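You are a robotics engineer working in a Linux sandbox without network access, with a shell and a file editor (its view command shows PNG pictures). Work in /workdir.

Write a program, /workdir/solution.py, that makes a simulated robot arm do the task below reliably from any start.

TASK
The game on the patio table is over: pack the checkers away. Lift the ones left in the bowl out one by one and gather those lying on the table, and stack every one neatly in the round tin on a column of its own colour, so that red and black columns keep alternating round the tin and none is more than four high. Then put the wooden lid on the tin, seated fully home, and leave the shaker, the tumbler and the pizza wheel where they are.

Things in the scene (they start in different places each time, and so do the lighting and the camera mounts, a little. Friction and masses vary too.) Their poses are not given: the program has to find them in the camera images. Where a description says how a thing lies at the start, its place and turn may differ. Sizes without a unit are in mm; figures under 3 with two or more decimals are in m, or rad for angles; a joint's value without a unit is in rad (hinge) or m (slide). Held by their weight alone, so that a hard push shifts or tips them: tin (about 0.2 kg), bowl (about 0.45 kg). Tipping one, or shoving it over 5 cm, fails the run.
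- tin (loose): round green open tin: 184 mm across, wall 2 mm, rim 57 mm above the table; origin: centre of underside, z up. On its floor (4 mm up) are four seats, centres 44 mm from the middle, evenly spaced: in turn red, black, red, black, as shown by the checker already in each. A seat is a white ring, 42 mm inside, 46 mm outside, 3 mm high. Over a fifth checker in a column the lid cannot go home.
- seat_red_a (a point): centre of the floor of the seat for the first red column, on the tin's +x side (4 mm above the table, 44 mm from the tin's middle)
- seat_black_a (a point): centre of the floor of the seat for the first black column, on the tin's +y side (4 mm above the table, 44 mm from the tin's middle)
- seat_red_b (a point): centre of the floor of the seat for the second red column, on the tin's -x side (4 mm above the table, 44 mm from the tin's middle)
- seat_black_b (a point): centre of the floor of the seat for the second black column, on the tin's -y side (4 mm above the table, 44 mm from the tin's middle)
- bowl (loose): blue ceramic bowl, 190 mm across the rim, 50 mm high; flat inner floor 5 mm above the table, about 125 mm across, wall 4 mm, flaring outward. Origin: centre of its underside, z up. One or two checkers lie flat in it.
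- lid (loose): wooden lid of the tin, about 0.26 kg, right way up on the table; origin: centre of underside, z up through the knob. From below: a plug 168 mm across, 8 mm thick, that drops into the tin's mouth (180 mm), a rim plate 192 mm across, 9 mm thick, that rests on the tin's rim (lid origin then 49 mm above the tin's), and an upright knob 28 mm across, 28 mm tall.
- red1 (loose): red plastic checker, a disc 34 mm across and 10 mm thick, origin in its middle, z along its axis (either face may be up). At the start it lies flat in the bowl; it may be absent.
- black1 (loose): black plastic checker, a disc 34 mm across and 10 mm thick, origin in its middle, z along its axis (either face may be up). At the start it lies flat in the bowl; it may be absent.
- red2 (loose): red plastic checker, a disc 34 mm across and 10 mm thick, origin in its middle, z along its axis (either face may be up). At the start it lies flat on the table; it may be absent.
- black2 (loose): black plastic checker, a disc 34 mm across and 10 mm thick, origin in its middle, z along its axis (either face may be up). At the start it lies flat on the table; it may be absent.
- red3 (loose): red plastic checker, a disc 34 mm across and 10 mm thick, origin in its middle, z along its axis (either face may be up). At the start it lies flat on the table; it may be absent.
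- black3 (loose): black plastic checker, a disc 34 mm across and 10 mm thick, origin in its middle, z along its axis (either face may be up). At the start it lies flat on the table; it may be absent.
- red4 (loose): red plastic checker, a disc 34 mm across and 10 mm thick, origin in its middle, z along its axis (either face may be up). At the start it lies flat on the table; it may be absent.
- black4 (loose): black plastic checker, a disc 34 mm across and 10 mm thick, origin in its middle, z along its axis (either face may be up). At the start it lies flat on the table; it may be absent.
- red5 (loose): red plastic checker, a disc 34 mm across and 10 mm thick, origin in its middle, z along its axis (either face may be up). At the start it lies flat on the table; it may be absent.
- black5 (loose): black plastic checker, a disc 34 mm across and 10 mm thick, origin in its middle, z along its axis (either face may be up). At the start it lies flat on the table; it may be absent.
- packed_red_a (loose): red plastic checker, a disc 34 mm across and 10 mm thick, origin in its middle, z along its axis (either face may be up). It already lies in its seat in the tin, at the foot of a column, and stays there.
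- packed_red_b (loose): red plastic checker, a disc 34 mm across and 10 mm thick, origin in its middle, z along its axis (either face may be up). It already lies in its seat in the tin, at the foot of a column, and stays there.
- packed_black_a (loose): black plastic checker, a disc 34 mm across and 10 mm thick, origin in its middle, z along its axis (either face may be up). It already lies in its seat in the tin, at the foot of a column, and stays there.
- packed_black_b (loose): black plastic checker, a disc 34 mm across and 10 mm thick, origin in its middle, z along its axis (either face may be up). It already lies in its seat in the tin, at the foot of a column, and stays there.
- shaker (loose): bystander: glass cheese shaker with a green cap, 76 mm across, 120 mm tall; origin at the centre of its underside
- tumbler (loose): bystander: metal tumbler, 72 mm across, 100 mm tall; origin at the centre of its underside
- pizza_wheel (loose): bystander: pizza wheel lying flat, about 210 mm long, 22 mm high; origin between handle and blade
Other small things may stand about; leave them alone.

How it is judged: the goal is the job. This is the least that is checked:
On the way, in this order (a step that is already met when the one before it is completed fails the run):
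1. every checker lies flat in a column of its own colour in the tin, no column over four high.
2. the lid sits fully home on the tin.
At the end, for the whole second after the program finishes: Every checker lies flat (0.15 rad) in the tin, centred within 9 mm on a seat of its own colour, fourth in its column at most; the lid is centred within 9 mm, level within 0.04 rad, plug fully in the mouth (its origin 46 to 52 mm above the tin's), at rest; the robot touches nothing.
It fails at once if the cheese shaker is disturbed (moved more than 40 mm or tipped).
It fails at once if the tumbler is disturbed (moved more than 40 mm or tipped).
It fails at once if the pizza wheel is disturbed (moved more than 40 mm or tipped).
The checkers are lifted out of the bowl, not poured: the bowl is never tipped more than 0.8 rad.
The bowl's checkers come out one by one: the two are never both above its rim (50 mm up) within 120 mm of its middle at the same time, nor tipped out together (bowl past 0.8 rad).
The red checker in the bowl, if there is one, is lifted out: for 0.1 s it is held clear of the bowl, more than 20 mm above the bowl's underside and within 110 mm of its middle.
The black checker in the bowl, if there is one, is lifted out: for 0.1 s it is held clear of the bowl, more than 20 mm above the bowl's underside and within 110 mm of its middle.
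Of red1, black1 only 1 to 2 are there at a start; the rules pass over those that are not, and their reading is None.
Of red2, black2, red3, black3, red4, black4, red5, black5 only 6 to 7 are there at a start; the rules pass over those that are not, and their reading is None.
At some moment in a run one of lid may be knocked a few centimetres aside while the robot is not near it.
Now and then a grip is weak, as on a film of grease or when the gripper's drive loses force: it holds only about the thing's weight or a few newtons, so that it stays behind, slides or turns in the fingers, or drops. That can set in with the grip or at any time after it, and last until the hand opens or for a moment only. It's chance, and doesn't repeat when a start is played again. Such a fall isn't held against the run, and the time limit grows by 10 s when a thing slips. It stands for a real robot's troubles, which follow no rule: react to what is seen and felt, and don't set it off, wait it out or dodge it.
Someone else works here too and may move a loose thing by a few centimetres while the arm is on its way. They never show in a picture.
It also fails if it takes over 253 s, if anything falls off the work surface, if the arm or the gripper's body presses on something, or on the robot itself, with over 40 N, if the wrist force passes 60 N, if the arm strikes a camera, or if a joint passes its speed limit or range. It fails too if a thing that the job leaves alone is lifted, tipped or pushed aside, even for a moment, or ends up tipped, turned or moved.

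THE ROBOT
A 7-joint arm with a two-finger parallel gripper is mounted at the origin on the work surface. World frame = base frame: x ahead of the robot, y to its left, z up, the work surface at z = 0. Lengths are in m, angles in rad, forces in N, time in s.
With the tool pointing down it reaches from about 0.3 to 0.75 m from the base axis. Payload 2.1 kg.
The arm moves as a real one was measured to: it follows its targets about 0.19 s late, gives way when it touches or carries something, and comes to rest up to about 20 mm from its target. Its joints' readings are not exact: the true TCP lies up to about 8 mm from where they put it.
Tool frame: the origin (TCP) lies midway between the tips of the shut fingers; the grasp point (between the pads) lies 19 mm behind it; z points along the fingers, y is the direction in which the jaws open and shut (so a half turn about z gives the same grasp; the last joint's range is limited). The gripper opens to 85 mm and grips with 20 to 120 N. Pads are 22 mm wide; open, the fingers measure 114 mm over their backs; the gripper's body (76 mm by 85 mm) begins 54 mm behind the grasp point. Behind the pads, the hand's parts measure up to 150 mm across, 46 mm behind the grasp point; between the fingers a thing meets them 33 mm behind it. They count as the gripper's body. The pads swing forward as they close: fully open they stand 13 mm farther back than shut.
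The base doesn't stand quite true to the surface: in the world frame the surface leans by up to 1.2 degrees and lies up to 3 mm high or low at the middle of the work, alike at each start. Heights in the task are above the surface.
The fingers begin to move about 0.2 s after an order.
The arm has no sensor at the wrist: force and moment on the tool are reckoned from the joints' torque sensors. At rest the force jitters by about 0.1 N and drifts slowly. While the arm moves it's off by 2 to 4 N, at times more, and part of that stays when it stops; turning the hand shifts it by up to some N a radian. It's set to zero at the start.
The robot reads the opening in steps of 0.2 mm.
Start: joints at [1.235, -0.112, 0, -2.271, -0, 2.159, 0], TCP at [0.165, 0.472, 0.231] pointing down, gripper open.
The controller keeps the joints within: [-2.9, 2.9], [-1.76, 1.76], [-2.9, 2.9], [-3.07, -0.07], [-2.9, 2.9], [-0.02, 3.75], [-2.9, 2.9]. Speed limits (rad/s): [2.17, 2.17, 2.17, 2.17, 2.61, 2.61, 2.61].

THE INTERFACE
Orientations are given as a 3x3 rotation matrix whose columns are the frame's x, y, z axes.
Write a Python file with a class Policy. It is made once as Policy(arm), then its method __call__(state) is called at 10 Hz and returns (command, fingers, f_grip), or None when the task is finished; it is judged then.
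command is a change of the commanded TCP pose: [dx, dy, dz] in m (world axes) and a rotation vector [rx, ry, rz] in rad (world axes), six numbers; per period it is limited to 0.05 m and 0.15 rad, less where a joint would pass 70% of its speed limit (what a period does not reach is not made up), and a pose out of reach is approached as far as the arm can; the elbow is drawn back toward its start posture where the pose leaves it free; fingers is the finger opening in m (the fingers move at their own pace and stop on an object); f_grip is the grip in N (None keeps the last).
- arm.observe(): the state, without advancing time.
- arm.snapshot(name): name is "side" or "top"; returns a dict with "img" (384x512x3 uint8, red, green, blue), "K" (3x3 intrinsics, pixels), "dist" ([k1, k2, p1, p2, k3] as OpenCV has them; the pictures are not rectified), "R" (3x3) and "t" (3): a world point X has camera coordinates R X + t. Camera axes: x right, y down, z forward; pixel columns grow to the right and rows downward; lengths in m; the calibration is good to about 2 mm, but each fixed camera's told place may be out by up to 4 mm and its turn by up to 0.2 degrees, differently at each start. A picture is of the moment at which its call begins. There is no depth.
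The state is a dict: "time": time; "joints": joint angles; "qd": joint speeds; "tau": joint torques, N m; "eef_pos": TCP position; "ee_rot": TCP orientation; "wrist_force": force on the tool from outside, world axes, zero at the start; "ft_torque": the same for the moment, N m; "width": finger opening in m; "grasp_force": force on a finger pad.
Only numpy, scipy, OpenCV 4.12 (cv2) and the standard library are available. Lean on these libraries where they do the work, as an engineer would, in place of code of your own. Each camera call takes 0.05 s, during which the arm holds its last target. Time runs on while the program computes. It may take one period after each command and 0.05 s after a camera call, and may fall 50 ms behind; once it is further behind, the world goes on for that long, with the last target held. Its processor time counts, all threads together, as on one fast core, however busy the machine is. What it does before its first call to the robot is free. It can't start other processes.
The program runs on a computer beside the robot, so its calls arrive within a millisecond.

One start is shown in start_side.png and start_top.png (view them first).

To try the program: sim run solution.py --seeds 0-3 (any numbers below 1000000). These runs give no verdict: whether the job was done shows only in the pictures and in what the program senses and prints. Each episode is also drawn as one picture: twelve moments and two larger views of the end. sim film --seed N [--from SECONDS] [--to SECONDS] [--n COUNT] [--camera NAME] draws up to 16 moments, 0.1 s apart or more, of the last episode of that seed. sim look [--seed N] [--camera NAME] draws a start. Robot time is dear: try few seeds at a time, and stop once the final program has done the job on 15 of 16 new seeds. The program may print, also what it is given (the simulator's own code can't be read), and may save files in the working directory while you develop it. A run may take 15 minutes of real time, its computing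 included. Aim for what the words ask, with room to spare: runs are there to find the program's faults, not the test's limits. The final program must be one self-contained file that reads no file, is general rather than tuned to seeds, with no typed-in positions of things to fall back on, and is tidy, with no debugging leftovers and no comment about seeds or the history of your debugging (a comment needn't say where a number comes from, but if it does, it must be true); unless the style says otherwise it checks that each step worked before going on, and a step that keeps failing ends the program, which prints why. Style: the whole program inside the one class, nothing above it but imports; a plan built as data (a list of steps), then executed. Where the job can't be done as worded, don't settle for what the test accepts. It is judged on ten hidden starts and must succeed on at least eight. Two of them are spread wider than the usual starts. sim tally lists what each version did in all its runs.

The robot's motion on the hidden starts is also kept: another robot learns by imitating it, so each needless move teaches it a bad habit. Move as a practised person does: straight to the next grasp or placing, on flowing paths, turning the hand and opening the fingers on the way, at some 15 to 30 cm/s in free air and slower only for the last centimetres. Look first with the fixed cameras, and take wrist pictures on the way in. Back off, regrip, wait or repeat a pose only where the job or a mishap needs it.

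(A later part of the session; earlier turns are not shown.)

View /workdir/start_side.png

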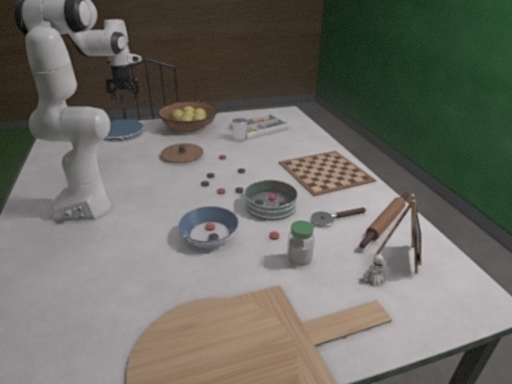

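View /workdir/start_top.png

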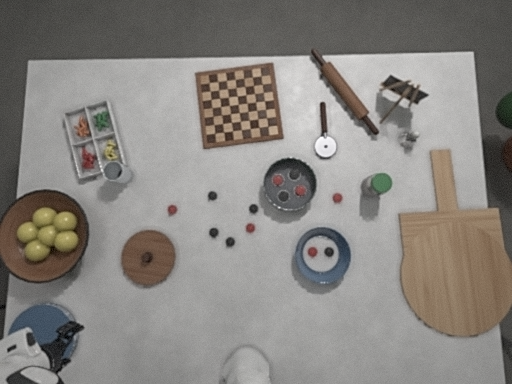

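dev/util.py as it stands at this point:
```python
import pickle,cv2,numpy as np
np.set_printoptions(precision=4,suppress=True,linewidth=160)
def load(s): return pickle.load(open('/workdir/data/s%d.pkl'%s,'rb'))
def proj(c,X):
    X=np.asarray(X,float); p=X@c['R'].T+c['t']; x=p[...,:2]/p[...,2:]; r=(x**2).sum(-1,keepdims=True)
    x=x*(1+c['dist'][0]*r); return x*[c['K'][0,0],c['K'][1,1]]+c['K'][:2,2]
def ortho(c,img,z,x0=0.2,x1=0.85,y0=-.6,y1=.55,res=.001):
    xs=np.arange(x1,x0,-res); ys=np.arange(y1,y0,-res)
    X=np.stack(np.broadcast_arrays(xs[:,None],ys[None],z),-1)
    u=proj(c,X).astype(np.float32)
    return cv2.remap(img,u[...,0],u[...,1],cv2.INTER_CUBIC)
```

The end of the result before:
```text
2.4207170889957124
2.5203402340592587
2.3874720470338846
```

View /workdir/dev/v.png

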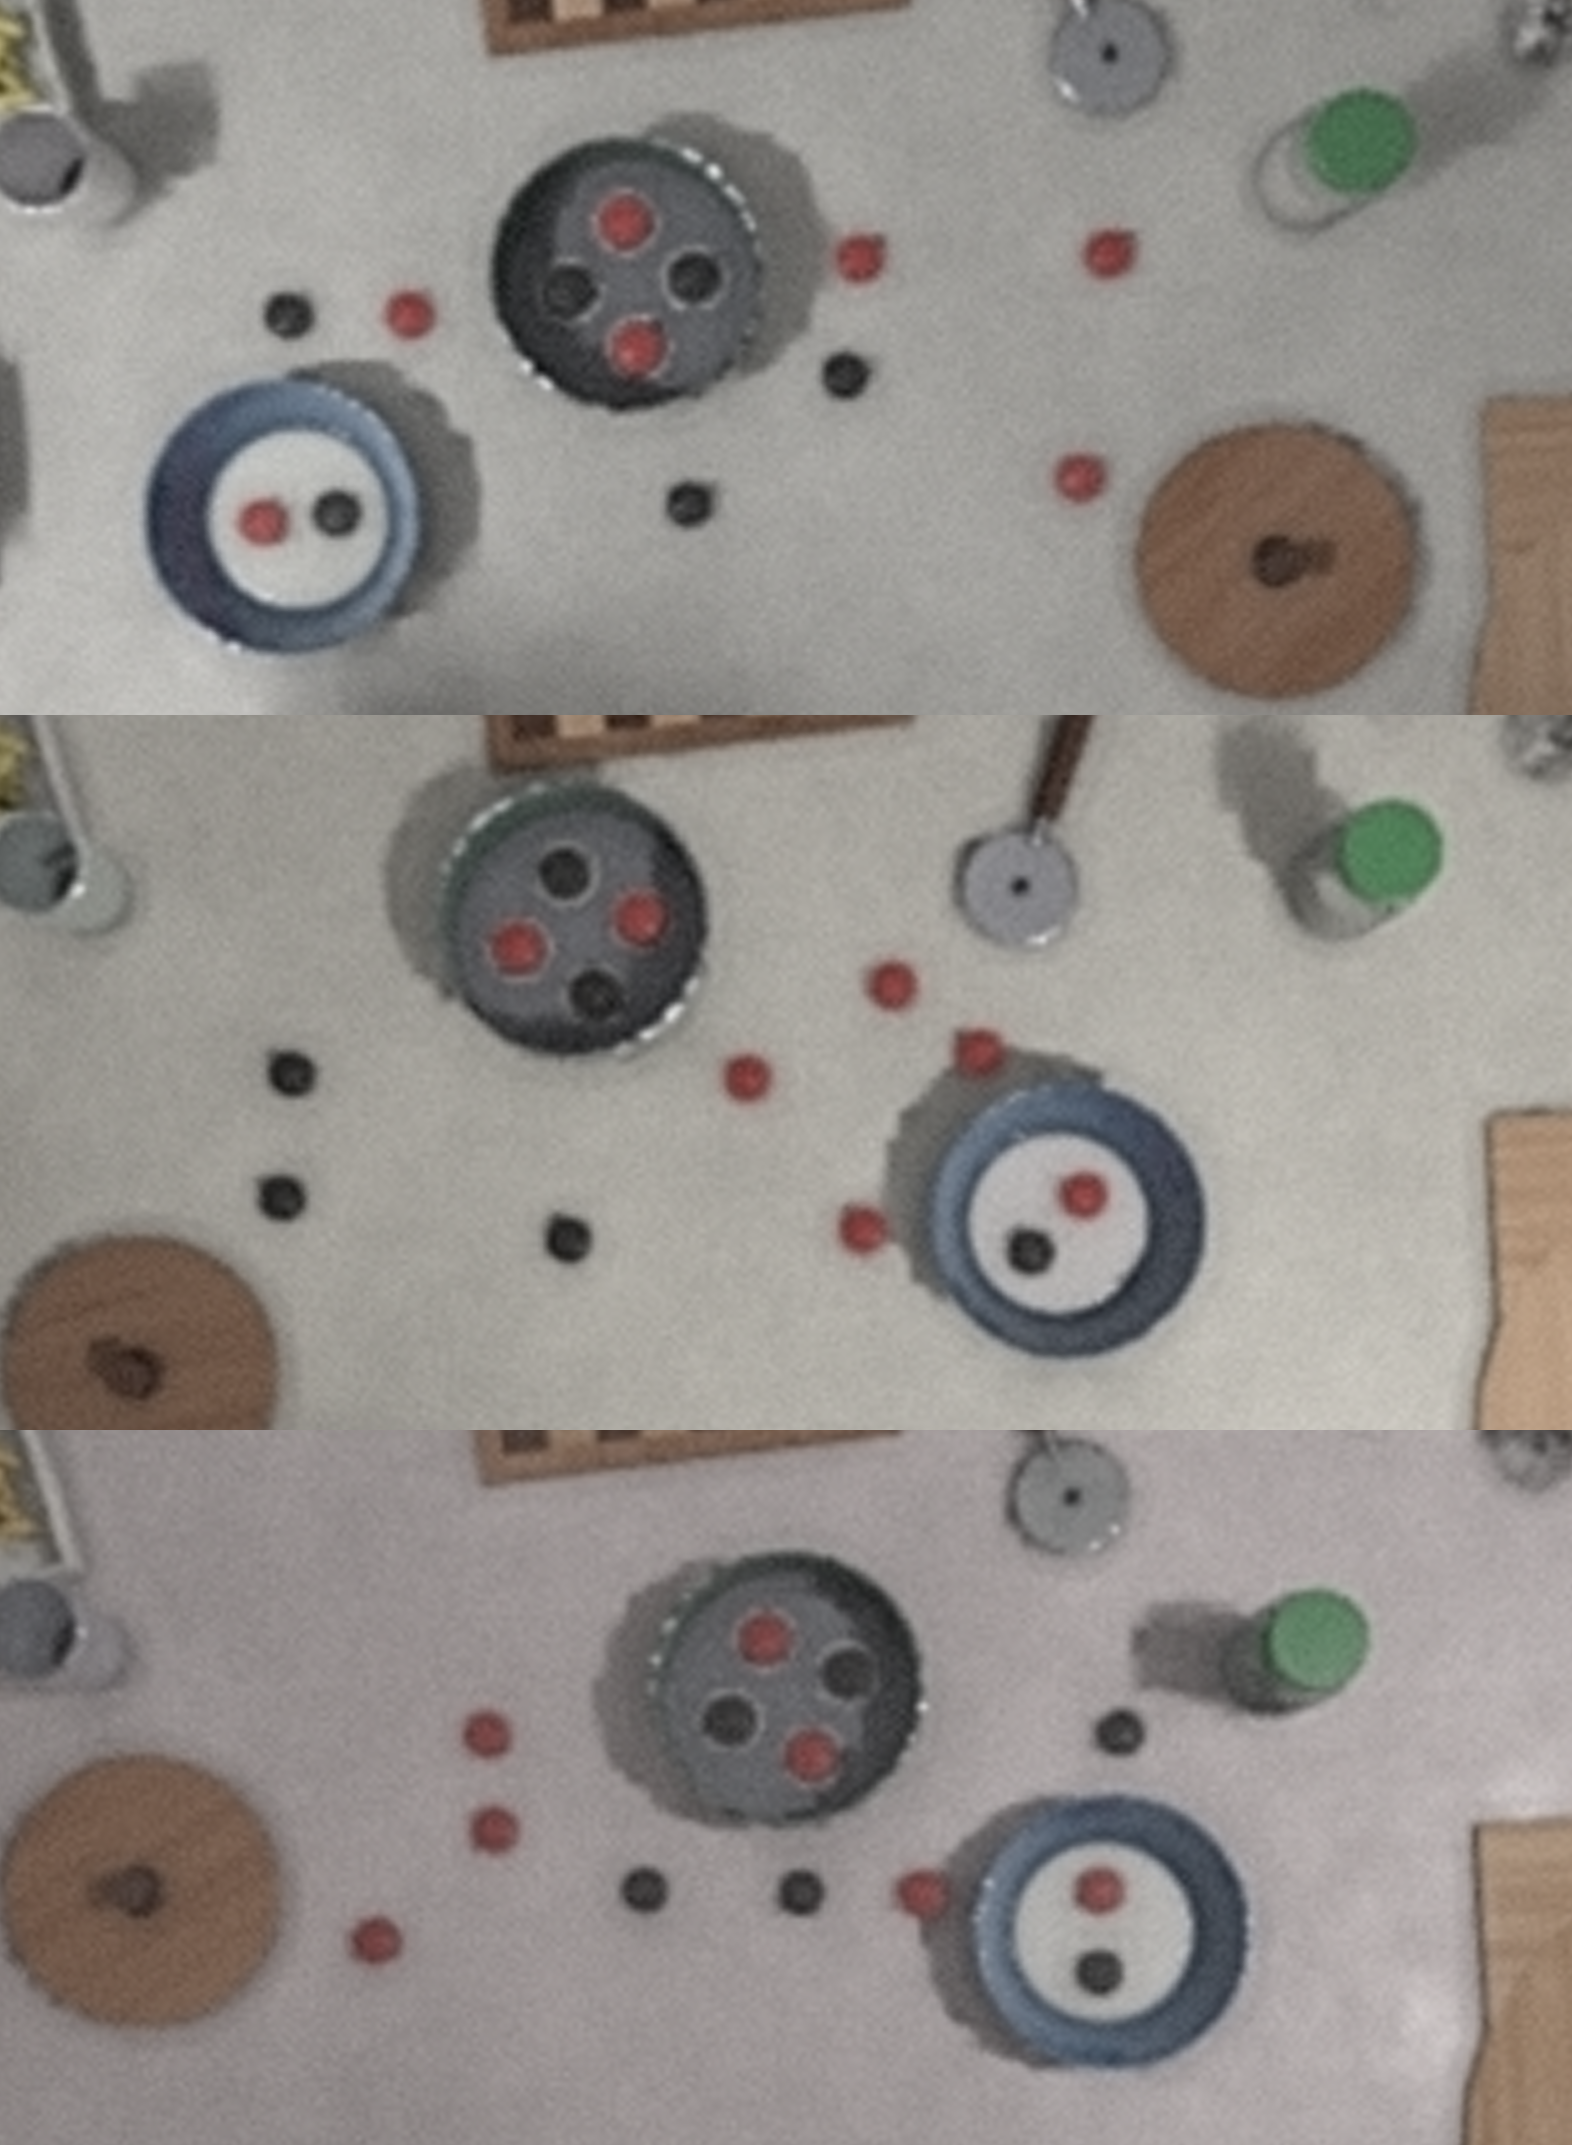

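```bash
cd /workdir; cat > dev/exp1.py <<'E'
import numpy as np, pickle
from scipy.spatial.transform import Rotation as Ro
def RY(a): return np.array([[np.cos(a),np.sin(a),0],[np.sin(a),-np.cos(a),0],[0,0,-1.]])
class Policy:
    def __init__(s, arm):
        s.arm=arm; s.g=s.run(); s.log=[]; s.pics=[]; s.w=.085; s.p=None
    def mv(s,p,yaw,T,hold=10):
        p0=s.p.copy(); y0=s.yaw; n=int(T*10)
        for i in range(1,n+1):
            u=i/n; u=u**3*(10-15*u+6*u*u)
            yield p0+(np.array(p)-p0)*u, y0+(yaw-y0)*u
        for i in range(hold): yield s.p,s.yaw
    def pic(s):
        s.pics.append((s.arm.observe(),s.arm.snapshot('top'),s.arm.snapshot('side')))
    def touch(s):
        f0=s.st['wrist_force'][2]
        while s.st['wrist_force'][2]-f0<14 and s.p[2]>-.04: yield s.p-[0,0,.002],s.yaw
        for i in range(6): yield s.p,s.yaw
        s.pic()
    def run(s):
        s.w=.055
        yield from s.mv([.35,.3,.12],.8,1.6); s.pic()
        yield from s.mv([.36,.1,.03],0,1.6); s.pic()
        yield from s.touch()
        yield from s.mv([.36,.1,.1],0,.8,0)
        yield from s.mv([.6,.06,.1],0,1.6); s.pic()
        yield from s.mv([.6,.06,.1],1.57,1.6); s.pic()
        yield from s.mv([.55,-.19,.03],1.2,1.8); s.pic()
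        yield from s.touch()
        s.w=.034
        for i in range(10): yield s.p,s.yaw
        s.pic()
        yield from s.mv([.55,-.19,.05],1.2,.8)
        for d in ([1,0,0],[-1,0,0],[0,1,0],[0,-1,0],[0,0,1],[0,0,-1]):
            for i in range(20): yield s.p+np.array(d)*.001,s.yaw
        yield from s.mv([.36,-.19,.03],-.4,1.6); s.pic()
        yield from s.touch()
        yield from s.mv([.36,-.19,.1],-.4,.8)
    def __call__(s, st):
        s.st=st
        if s.p is None:
            s.p=st['eef_pos'].copy(); s.yaw=1.235
        try: p,y=next(s.g)
        except StopIteration:
            pickle.dump((s.log,s.pics),open('/workdir/data/exp1.pkl','wb')); return None
        c=np.r_[p-s.p,0,0,y-s.yaw]; s.p=np.array(p); s.yaw=y
        s.log.append(dict(st,cp=s.p,cy=y,cw=s.w))
        return c,s.w,30
E
time sim run dev/exp1.py --seeds 0; cd dev; python3 -c "import matplotlib; print(matplotlib.__version__)"; python3 - <<'E'
from util import *
from scipy.spatial.transform import Rotation as Ro
from exp1 import RY
np.set_printoptions(precision=1,floatmode='fixed',sign=' ')
L,P=pickle.load(open('../data/exp1.pkl','rb'))
for l in L[::3]:
    print('%.2f'%l['time'],l['cp']*1e3,(l['eef_pos']-l['cp'])*1e3,Ro.from_matrix(l['ee_rot']@RY(l['cy']).T).as_rotvec()*1e3,l['wrist_force'],'%.1f'%(l['width']*1e3))
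o=[]
for st,t,s in P:
    u=proj(s,st['eef_pos']+[0,0,.07]); a=cv2.resize(cv2.getRectSubPix(s['img'],(80,80),tuple(u)),None,fx=5,fy=5,interpolation=cv2.INTER_CUBIC)
    o.append(np.vstack([a,cv2.resize(t['img'],(400,300))]))
o.append(o[0]*0)
cv2.imwrite('v.png',np.vstack([np.hstack(o[:5]),np.hstack(o[5:10])])[...,::-1])
E
```

View /workdir/dev/v.png

```text
seed 0: ran (44.2 s)
  peaks (forces smoothed over 0.04 s; joint_speed as a share of its limit): {'wrist_N': 22.62, 'joint_speed': 0.55}
seed 0 drawn, picture: /workdir/pics/film_27_0.png
1 run
0.00 [ 164.5  469.8  227.7] [-0.4  0.4  0.2] [-7.1  2.5  1.0] [ 0.0  0.0  0.0] 85.3
0.30 [ 183.4  452.6  216.8] [-19.0  17.1  10.7] [-7.9  3.0 44.1] [-1.0 -0.8  0.6] 73.2
0.60 [ 235.5  404.9  186.5] [-51.5  46.8  28.0] [-22.5  13.9 115.3] [-1.0  0.6 -0.2] 55.1
0.90 [ 298.8  346.8  149.7] [-58.4  57.7  32.5] [-23.5  21.4 125.1] [ 1.1  1.2 -1.0] 55.1
1.20 [ 340.9  308.3  125.3] [-39.7  34.4  25.1] [-13.7  22.1  76.3] [ 3.3 -0.3 -1.0] 55.1
1.50 [ 350.0  300.0  120.0] [-11.5   4.5   7.5] [-14.7  19.1   7.4] [ 3.3 -0.5 -0.9] 55.1
1.80 [ 350.0  300.0  120.0] [-3.7 -2.9  1.1] [-17.7  17.6 -12.2] [ 3.6 -0.4 -1.4] 55.1
2.10 [ 350.0  300.0  120.0] [-3.9 -2.3  1.2] [-17.7  16.7 -10.6] [ 3.8 -0.1 -1.8] 55.1
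2.40 [ 350.0  300.0  120.0] [-3.8 -2.5  1.2] [-18.1  16.1 -10.8] [ 3.5  0.1 -2.1] 55.1
2.80 [ 350.2  296.8  118.6] [-3.8  0.6  2.7] [-18.5  15.6   2.0] [ 3.6 -0.1 -2.1] 55.1
3.10 [ 351.8  264.0  103.8] [-3.6 29.5 16.1] [-17.5  16.7 124.1] [ 4.1  0.4 -0.7] 55.1
3.40 [ 355.0  200.0   75.0] [-2.5 61.3 26.8] [-16.6  22.8 255.0] [ 2.7 -0.2  0.2] 55.1
3.70 [ 358.2  136.0   46.2] [-1.4 60.6 25.7] [-11.5  28.2 258.5] [ 5.9 -3.1 -0.9] 55.1
4.00 [ 359.8  103.2   31.4] [-2.7 29.5 16.4] [ -6.5  24.7 145.8] [ 5.8 -4.7 -0.3] 55.1
4.30 [ 360.0  100.0   30.0] [-3.2  2.3  4.5] [-10.4  22.6  39.0] [ 7.5 -6.8 -2.0] 55.1
4.60 [ 360.0  100.0   30.0] [-2.5 -1.5  2.9] [-11.3  21.5  19.2] [ 6.4 -6.7 -0.6] 55.1
4.90 [ 360.0  100.0   30.0] [-2.5 -1.2  2.9] [-11.3  21.3  18.1] [ 6.1 -6.8 -0.7] 55.1
5.20 [ 360.0  100.0   30.0] [-2.5 -1.2  2.9] [-11.3  21.3  17.9] [ 5.9 -7.0 -0.7] 55.1
5.60 [ 360.0  100.0   24.0] [-2.3 -1.2  8.7] [-11.1  20.3  17.6] [ 5.8 -7.0 -0.5] 55.1
5.90 [ 360.0  100.0   18.0] [-2.6 -0.8 10.0] [-10.9  19.2  13.3] [ 6.8 -7.5 -0.1] 55.1
6.20 [ 360.0  100.0   12.0] [-3.3 -0.6  9.6] [-11.5  19.4   8.3] [ 7.7 -6.9 -0.4] 55.1
6.50 [ 360.0  100.0    6.0] [-4.0 -0.4  9.6] [-11.6  19.1   3.6] [ 6.7 -7.2  0.7] 55.1
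6.80 [360.0 100.0  -0.0] [-4.8 -0.3  9.6] [-11.7  18.9  -0.6] [ 5.7 -6.4 -0.3] 55.1
7.10 [360.0 100.0  -6.0] [-5.7 -0.3  9.6] [-11.7  18.7  -4.2] [ 5.9 -6.5  0.1] 55.1
7.40 [360.0 100.0 -12.0] [-6.7 -0.4  9.7] [-11.5  18.5  -5.5] [ 7.3 -7.7 -0.1] 55.1
7.70 [360.0 100.0 -18.0] [-7.0 -0.5 12.5] [-10.0  17.9  -4.0] [ 3.6 -7.9  9.6] 55.1
8.00 [360.0 100.0 -22.0] [-7.0 -0.5 16.5] [-8.1 18.5 -4.4] [ 2.8 -8.4 13.3] 55.1
8.30 [360.0 100.0 -22.0] [-7.0 -0.5 16.4] [-7.0 18.8 -4.9] [ 1.7 -8.8 16.9] 55.1
8.60 [360.0 100.0 -20.0] [-7.0 -0.5 14.5] [-6.3 18.9 -5.5] [ 1.3 -9.0 18.2] 55.1
9.00 [ 360.0  100.0   39.0] [ -6.8  -0.4 -44.4] [-5.8 18.4 -5.9] [ 3.6 -7.9  6.2] 55.1
9.30 [ 360.0  100.0   98.0] [ -0.4   4.2 -72.2] [-4.6 27.2  7.2] [ 6.9 -7.3 -2.9] 55.1
9.60 [ 363.9   99.4  100.0] [ 1.9  7.9 -6.9] [ 8.5  9.2  9.1] [ 6.5 -7.9  0.7] 55.1
9.90 [ 403.2   92.8  100.0] [-38.4  11.7   0.7] [ 10.5   5.0   3.7] [ 6.3 -7.7  0.1] 55.1
10.20 [ 480.0   80.0  100.0] [-83.9  18.0   5.7] [ 11.9 -11.2 -11.3] [ 4.1 -7.5 -1.6] 55.1
10.50 [ 556.8   67.2  100.0] [-86.1  13.7  10.0] [ -0.8 -19.9  -9.4] [ 5.3 -7.4  0.2] 55.1
10.80 [ 596.1   60.6  100.0] [-50.0   5.4   6.3] [ -9.7 -13.6  -9.4] [ 6.9 -7.4 -0.1] 55.1
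11.10 [ 600.0   60.0  100.0] [-12.3  -1.9  -0.0] [-17.2  -6.2  -9.2] [ 5.9 -8.2 -1.1] 55.1
11.40 [ 600.0   60.0  100.0] [-4.6 -1.3 -2.0] [-17.3  -2.6  -8.1] [ 4.9 -7.5 -1.0] 55.1
11.70 [ 600.0   60.0  100.0] [-4.4 -0.4 -1.6] [-14.1  -2.1  -7.9] [ 5.5 -7.4 -1.1] 55.1
12.00 [ 600.0   60.0  100.0] [-4.4 -0.0 -1.7] [-11.1  -1.6  -8.4] [ 6.4 -7.6 -1.4] 55.1
12.40 [ 600.0   60.0  100.0] [-4.4  0.5 -1.8] [ -8.2  -1.6 -84.9] [ 6.0 -7.5 -1.2] 55.1
12.70 [ 600.0   60.0  100.0] [-4.6  2.7 -1.9] [  -1.4   -0.6 -346.0] [ 6.7 -6.8 -0.5] 55.1
13.00 [ 600.0   60.0  100.0] [-4.7  3.4 -2.0] [   2.5    1.1 -537.3] [ 6.0 -3.6  0.3] 55.1
13.30 [ 600.0   60.0  100.0] [-4.5  3.1 -1.7] [   3.4    0.7 -537.1] [ 2.1 -2.0 -0.4] 55.1
13.60 [ 600.0   60.0  100.0] [-4.5  2.9 -1.1] [   4.6    0.3 -300.3] [-0.3 -0.5  0.1] 55.1
13.90 [ 600.0   60.0  100.0] [-4.5  2.7 -1.1] [   5.3    0.1 -144.5] [-2.9  1.6  0.4] 55.1
14.20 [ 600.0   60.0  100.0] [-4.5  2.7 -1.1] [   5.3   -0.0 -124.1] [-3.4  1.3  0.2] 55.1
14.50 [ 600.0   60.0  100.0] [-4.5  2.6 -1.1] [   5.3   -0.0 -121.1] [-3.4  1.1  0.3] 55.1
14.80 [ 599.9   59.6   99.9] [-4.3  1.7 -1.2] [   2.7   -0.2 -119.2] [-3.0  1.0 -0.5] 55.1
15.20 [ 596.2   40.9   94.7] [-0.5 18.9  3.8] [ -1.3  -0.4 -91.7] [-3.1  0.8  0.5] 55.1
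15.50 [585.1 -14.6  79.1] [  9.6  53.6  15.4] [-12.0   6.5 -37.1] [-2.3  1.6  0.4] 55.1
15.80 [569.8 -90.8  57.8] [ 12.9  72.5  21.6] [-14.6  22.6  -5.8] [-1.4  1.9 -0.6] 55.1
16.10 [ 556.7 -156.3   39.4] [  9.0  59.5  18.7] [-10.9  25.4 -20.7] [-0.6  0.5 -0.3] 55.1
16.40 [ 550.6 -187.1   30.8] [-0.3 28.0  9.6] [ -7.4  26.0 -68.1] [ 0.1 -0.3 -1.0] 55.1
16.70 [ 550.0 -190.0   30.0] [-8.3  5.1  1.5] [  -5.8   26.6 -106.2] [-0.2  0.9 -0.5] 55.1
17.00 [ 550.0 -190.0   30.0] [-8.8  3.4  0.9] [  -6.0   26.0 -109.1] [ 1.0  0.2 -1.1] 55.1
17.30 [ 550.0 -190.0   30.0] [-8.7  3.6  0.9] [  -5.9   25.8 -108.9] [ 1.0  0.4 -0.9] 55.1
17.60 [ 550.0 -190.0   30.0] [-8.5  4.1  0.8] [  -3.6   25.2 -109.1] [ 0.5 -0.9 -1.7] 55.1
18.00 [ 550.0 -190.0   24.0] [-8.3  4.4  6.6] [  -1.2   24.0 -110.0] [ 0.3 -0.3 -0.8] 55.1
18.30 [ 550.0 -190.0   18.0] [-8.3  4.7  7.9] [   0.3   23.3 -110.2] [ 1.5 -0.9 -0.0] 55.1
18.60 [ 550.0 -190.0   12.0] [-8.7  5.0  7.4] [   1.6   23.4 -110.5] [ 1.2 -0.7  0.9] 55.1
18.90 [ 550.0 -190.0    6.0] [-8.9  5.3  7.5] [   2.8   23.0 -110.7] [ 1.8 -0.8  0.1] 55.1
19.20 [ 550.0 -190.0   -0.0] [-8.9  5.5  7.7] [   3.8   22.7 -111.0] [ 0.9  0.6  0.4] 55.1
19.50 [ 550.0 -190.0   -6.0] [-8.8  5.6  7.7] [   4.6   22.5 -111.2] [ 1.1  0.4  0.2] 55.1
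19.80 [ 550.0 -190.0   -8.0] [-8.5  5.6  6.1] [   5.2   21.5 -111.6] [-1.2  1.5  6.1] 55.1
20.10 [ 550.0 -190.0   -8.0] [-8.5  5.6  6.0] [   6.2   21.3 -112.1] [-1.4  1.7  6.4] 55.1
20.50 [ 550.0 -190.0   -8.0] [-8.5  5.6  6.0] [   7.2   21.0 -112.7] [-1.2  1.4  6.8] 55.1
20.80 [ 550.0 -190.0   -8.0] [-2.6  2.7  8.5] [   2.8    6.0 -113.5] [ 0.5  0.3  6.0] 34.0
21.10 [ 550.0 -190.0   -8.0] [-2.5  2.7  8.5] [   2.9    5.9 -112.9] [-0.5  0.4  5.4] 34.0
21.40 [ 550.0 -190.0   -7.1] [-2.5  2.7  7.6] [   2.9    5.9 -112.2] [-0.5  0.5  6.2] 34.0
21.80 [ 550.0 -190.0   21.0] [ -2.4   2.6 -20.4] [   2.9    5.7 -111.5] [-1.3  1.1  4.9] 34.0
22.10 [ 550.0 -190.0   49.1] [  0.4   3.3 -37.5] [   3.9    3.1 -109.3] [ 0.4 -0.2 -1.6] 34.0
22.40 [ 550.0 -190.0   50.0] [ 3.8  2.7 -6.7] [   4.5   -3.0 -108.7] [ 0.6  1.2  0.2] 34.0
22.70 [ 550.0 -190.0   50.0] [ 3.4  2.5 -3.6] [   4.9   -1.7 -108.3] [ 1.3  0.0 -1.3] 34.0
23.00 [ 550.0 -190.0   50.0] [ 3.3  2.6 -3.6] [   5.0   -1.4 -107.9] [ 1.4  0.1 -0.9] 34.0
23.30 [ 551.0 -190.0   50.0] [ 2.3  2.6 -3.6] [   5.1   -1.4 -107.7] [ 1.3  0.1 -1.0] 34.0
23.60 [ 554.0 -190.0   50.0] [-0.6  2.9 -3.6] [   5.2   -1.5 -107.0] [ 1.5 -0.4 -1.2] 34.0
23.90 [ 557.0 -190.0   50.0] [-3.3  3.8 -3.6] [   5.7   -1.6 -105.4] [ 0.9 -0.8 -1.2] 34.0
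24.20 [ 560.0 -190.0   50.0] [-5.5  4.5 -3.1] [   6.0   -2.2 -103.9] [ 1.2 -1.0 -1.2] 34.0
24.50 [ 563.0 -190.0   50.0] [-6.4  4.6 -1.2] [   6.2   -3.2 -102.6] [-0.1 -0.7 -0.7] 34.0
24.80 [ 566.0 -190.0   50.0] [-7.2  4.8  0.1] [   6.5   -3.8 -101.3] [-1.0  1.1 -0.0] 34.0
25.10 [ 569.0 -190.0   50.0] [-7.4  4.7 -0.1] [   7.0   -3.8 -100.1] [-0.6  0.2 -0.6] 34.0
25.40 [ 568.0 -190.0   50.0] [-3.5  4.5 -0.1] [  7.4  -3.9 -98.9] [ 0.4 -0.1 -0.3] 34.0
25.70 [ 565.0 -190.0   50.0] [-0.1  4.5 -0.4] [  7.5  -3.6 -98.7] [ 0.1 -0.1  0.3] 34.0
26.00 [ 562.0 -190.0   50.0] [ 2.9  4.3 -0.4] [  7.5  -3.5 -99.0] [ 0.2  0.1  0.9] 34.0
26.30 [ 559.0 -190.0   50.0] [ 5.2  3.6 -0.7] [   7.7   -2.7 -100.4] [ 0.4 -0.1 -0.3] 34.0
26.60 [ 556.0 -190.0   50.0] [ 5.6  3.4 -2.4] [   8.7    1.6 -101.8] [ 0.1 -1.0  0.0] 34.0
26.90 [ 553.0 -190.0   50.0] [ 6.0  3.3 -4.2] [   9.8    6.0 -103.1] [ 0.7 -1.3 -0.0] 34.0
27.20 [ 550.0 -190.0   50.0] [ 6.4  3.2 -5.9] [  10.8   10.4 -104.4] [ 1.5  0.2 -0.1] 34.0
27.50 [ 550.0 -187.0   50.0] [ 3.8  0.3 -6.6] [  11.6   13.7 -105.3] [ 2.1  0.6  0.1] 34.0
27.80 [ 550.0 -184.0   50.0] [ 2.7 -1.3 -6.2] [  12.3   14.5 -103.7] [ 0.7 -0.4 -0.0] 34.0
28.10 [ 550.0 -181.0   50.0] [ 2.4 -1.5 -6.1] [  14.1   15.2 -100.3] [ 0.6 -0.4  0.4] 34.0
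28.40 [ 550.0 -178.0   50.0] [ 2.0 -2.0 -6.1] [ 15.3  16.0 -99.7] [ 1.1 -0.3  0.3] 34.0
28.70 [ 550.0 -175.0   50.0] [ 1.7 -2.4 -6.0] [  16.5   16.8 -100.0] [ 1.9  0.1 -0.2] 34.0
29.00 [ 550.0 -172.0   50.0] [ 1.4 -2.5 -5.9] [  17.0   17.7 -100.2] [ 1.1 -0.6  0.2] 34.0
29.30 [ 550.0 -171.0   50.0] [ 1.3 -0.4 -5.9] [  17.2   18.8 -100.1] [ 1.0 -1.2 -0.6] 34.0
29.60 [ 550.0 -174.0   50.0] [ 1.2  4.1 -5.7] [  17.2   19.1 -100.0] [ 0.7 -0.8 -0.8] 34.0
29.90 [ 550.0 -177.0   50.0] [ 1.2  7.1 -5.7] [ 17.2  19.1 -99.9] [ 0.8 -0.6 -0.8] 34.0
30.20 [ 550.0 -180.0   50.0] [ 1.0  9.4 -5.7] [  17.1   19.2 -101.3] [ 1.0  0.2 -0.5] 34.0
30.50 [ 550.0 -183.0   50.0] [ 0.1  9.6 -5.7] [  16.7   19.2 -106.2] [ 2.2  0.5 -0.3] 34.0
30.80 [ 550.0 -186.0   50.0] [-0.7 10.1 -5.7] [  16.5   19.3 -110.6] [ 1.5  0.8  0.8] 34.0
31.10 [ 550.0 -189.0   50.0] [-1.5 10.5 -5.7] [  16.1   19.3 -114.7] [ 1.0  0.6  0.8] 34.0
31.40 [ 550.0 -190.0   52.0] [-2.3  9.0 -7.7] [  15.5   19.5 -118.6] [ 2.0  0.7 -0.1] 34.0
31.70 [ 550.0 -190.0   55.0] [-2.1  7.9 -9.5] [  14.8   17.5 -119.8] [ 1.5  0.6 -0.2] 34.0
32.00 [ 550.0 -190.0   58.0] [-0.7  7.4 -9.5] [  13.3   12.5 -119.7] [ 1.4  0.6 -0.5] 34.0
32.30 [ 550.0 -190.0   61.0] [ 0.6  7.0 -9.8] [  12.0    7.9 -119.5] [ 1.0  0.4 -0.3] 34.0
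32.60 [ 550.0 -190.0   64.0] [  1.9   6.6 -10.0] [  10.7    3.4 -119.4] [ 0.5 -0.8 -0.9] 34.0
32.90 [ 550.0 -190.0   67.0] [  3.0   6.2 -10.3] [   9.5   -0.7 -119.3] [-1.0 -0.1  0.3] 34.0
33.20 [ 550.0 -190.0   70.0] [  3.1   6.2 -10.4] [   9.4   -1.3 -119.1] [ 0.2  0.1  0.4] 34.0
33.50 [ 550.0 -190.0   67.0] [ 3.2  6.2 -4.8] [   9.3   -1.6 -119.1] [ 0.9  0.7 -0.3] 34.0
33.80 [ 550.0 -190.0   64.0] [ 3.2  6.2 -1.7] [   9.3   -1.5 -119.0] [ 0.8  0.6 -0.8] 34.0
34.10 [ 550.0 -190.0   61.0] [ 3.2  6.1  1.3] [   9.2   -1.6 -119.0] [ 0.9  0.3 -0.6] 34.0
34.40 [ 550.0 -190.0   58.0] [ 2.1  6.5  3.3] [   9.8    0.6 -119.0] [ 1.8 -0.3 -0.5] 34.0
34.70 [ 550.0 -190.0   55.0] [ 0.8  6.9  3.7] [  11.0    5.1 -119.0] [ 1.1  0.6  1.9] 34.0
35.00 [ 550.0 -190.0   52.0] [-0.5  7.2  3.8] [  12.2    9.9 -119.0] [ 1.8  0.4  0.4] 34.0
35.30 [ 549.6 -190.0   50.0] [-1.3  7.6  3.2] [  13.4   14.4 -115.6] [ 0.8 -0.2  0.4] 34.0
35.60 [ 530.3 -190.0   47.9] [ 16.5   7.3   3.1] [ 15.5  16.9  44.7] [ 1.0 -0.6  0.4] 34.0
35.90 [ 477.0 -190.0   42.3] [53.2 -0.1 -1.2] [  13.6   23.1  329.0] [ 3.9 -0.4  0.9] 34.0
36.20 [ 412.3 -190.0   35.5] [67.7 -5.3 -4.0] [  11.5   31.6  474.8] [ 5.8 -2.5 -0.7] 34.0
36.50 [ 369.3 -190.0   31.0] [45.0 -6.3 -4.5] [   9.6   36.6  390.7] [ 6.5 -6.7 -1.1] 34.0
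36.80 [ 360.0 -190.0   30.0] [ 9.4 -2.3 -5.5] [  10.6   34.1  131.5] [  7.1 -10.1   0.1] 34.0
37.10 [ 360.0 -190.0   30.0] [-0.5  2.7 -4.1] [ 11.7  29.0  40.5] [  7.3 -10.9  -1.0] 34.0
37.40 [ 360.0 -190.0   30.0] [-1.1  1.9 -3.7] [ 12.2  27.6  30.3] [  7.5 -11.9  -0.3] 34.0
37.70 [ 360.0 -190.0   30.0] [-0.9  2.2 -3.8] [ 13.8  26.8  28.4] [  7.2 -12.3  -0.2] 34.0
38.10 [ 360.0 -190.0   26.0] [-0.8  2.5  0.1] [ 15.5  25.8  26.9] [  7.0 -12.1  -0.1] 34.0
38.40 [ 360.0 -190.0   20.0] [-1.1  3.1  5.3] [ 14.6  22.1  26.9] [  7.9 -12.1   0.2] 34.0
38.70 [ 360.0 -190.0   14.0] [-2.2  3.8  9.0] [ 13.3  18.5  26.9] [  7.7 -10.7  -0.3] 34.0
39.00 [ 360.0 -190.0    8.0] [-2.8  3.8  9.3] [ 11.9  18.7  27.2] [ 6.9 -9.6  0.5] 34.0
39.30 [ 360.0 -190.0    2.0] [-3.5  4.0  9.1] [ 10.9  19.3  27.6] [  6.4 -10.6   0.1] 34.0
39.60 [ 360.0 -190.0   -4.0] [-4.2  4.2  9.2] [ 10.0  19.5  27.9] [ 6.7 -9.7  0.8] 34.0
39.90 [ 360.0 -190.0  -10.0] [-4.8  4.3  9.8] [  9.2  18.9  27.9] [ 2.0 -6.2 13.1] 34.0
40.20 [ 360.0 -190.0  -16.0] [-4.8  4.4 15.8] [ 10.5  18.2  26.7] [ 2.5 -7.1 12.4] 34.0
40.50 [ 360.0 -190.0  -18.0] [-4.8  4.4 17.7] [ 11.0  16.6  25.7] [ 0.1 -5.9 19.1] 34.0
40.80 [ 360.0 -190.0  -18.0] [-4.8  4.4 17.7] [ 11.6  15.9  23.6] [-0.4 -5.2 21.0] 34.0
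41.20 [ 360.0 -190.0   -5.8] [-4.7  4.4  5.5] [ 12.3  15.4  21.8] [-0.7 -5.2 21.2] 34.0
41.50 [ 360.0 -190.0   67.5] [ -3.6   3.9 -66.1] [ 10.6  12.6  22.8] [ 5.6 -8.7 -1.9] 34.0
41.80 [ 360.0 -190.0  100.0] [  5.2   3.0 -46.6] [ 15.8  13.8  27.5] [  6.7 -10.9  -1.0] 34.0
42.10 [ 360.0 -190.0  100.0] [ 6.8  2.1  0.1] [11.4 -6.0 26.2] [  7.6 -11.0  -0.9] 34.0
42.40 [ 360.0 -190.0  100.0] [ 2.6  3.5 -1.5] [14.2 -0.4 25.1] [  6.9 -11.3  -0.4] 34.0
42.70 [ 360.0 -190.0  100.0] [ 2.4  3.6 -1.6] [ 14.0   0.1  25.3] [  7.4 -11.4  -0.1] 34.0

real	0m41.953s
user	0m0.030s
sys	0m0.018s
Traceback (most recent call last):
  File "<string>", line 1, in <module>
    import matplotlib; print(matplotlib.__version__)
    ^^^^^^^^^^^^^^^^^
ModuleNotFoundError: No module named 'matplotlib'
```

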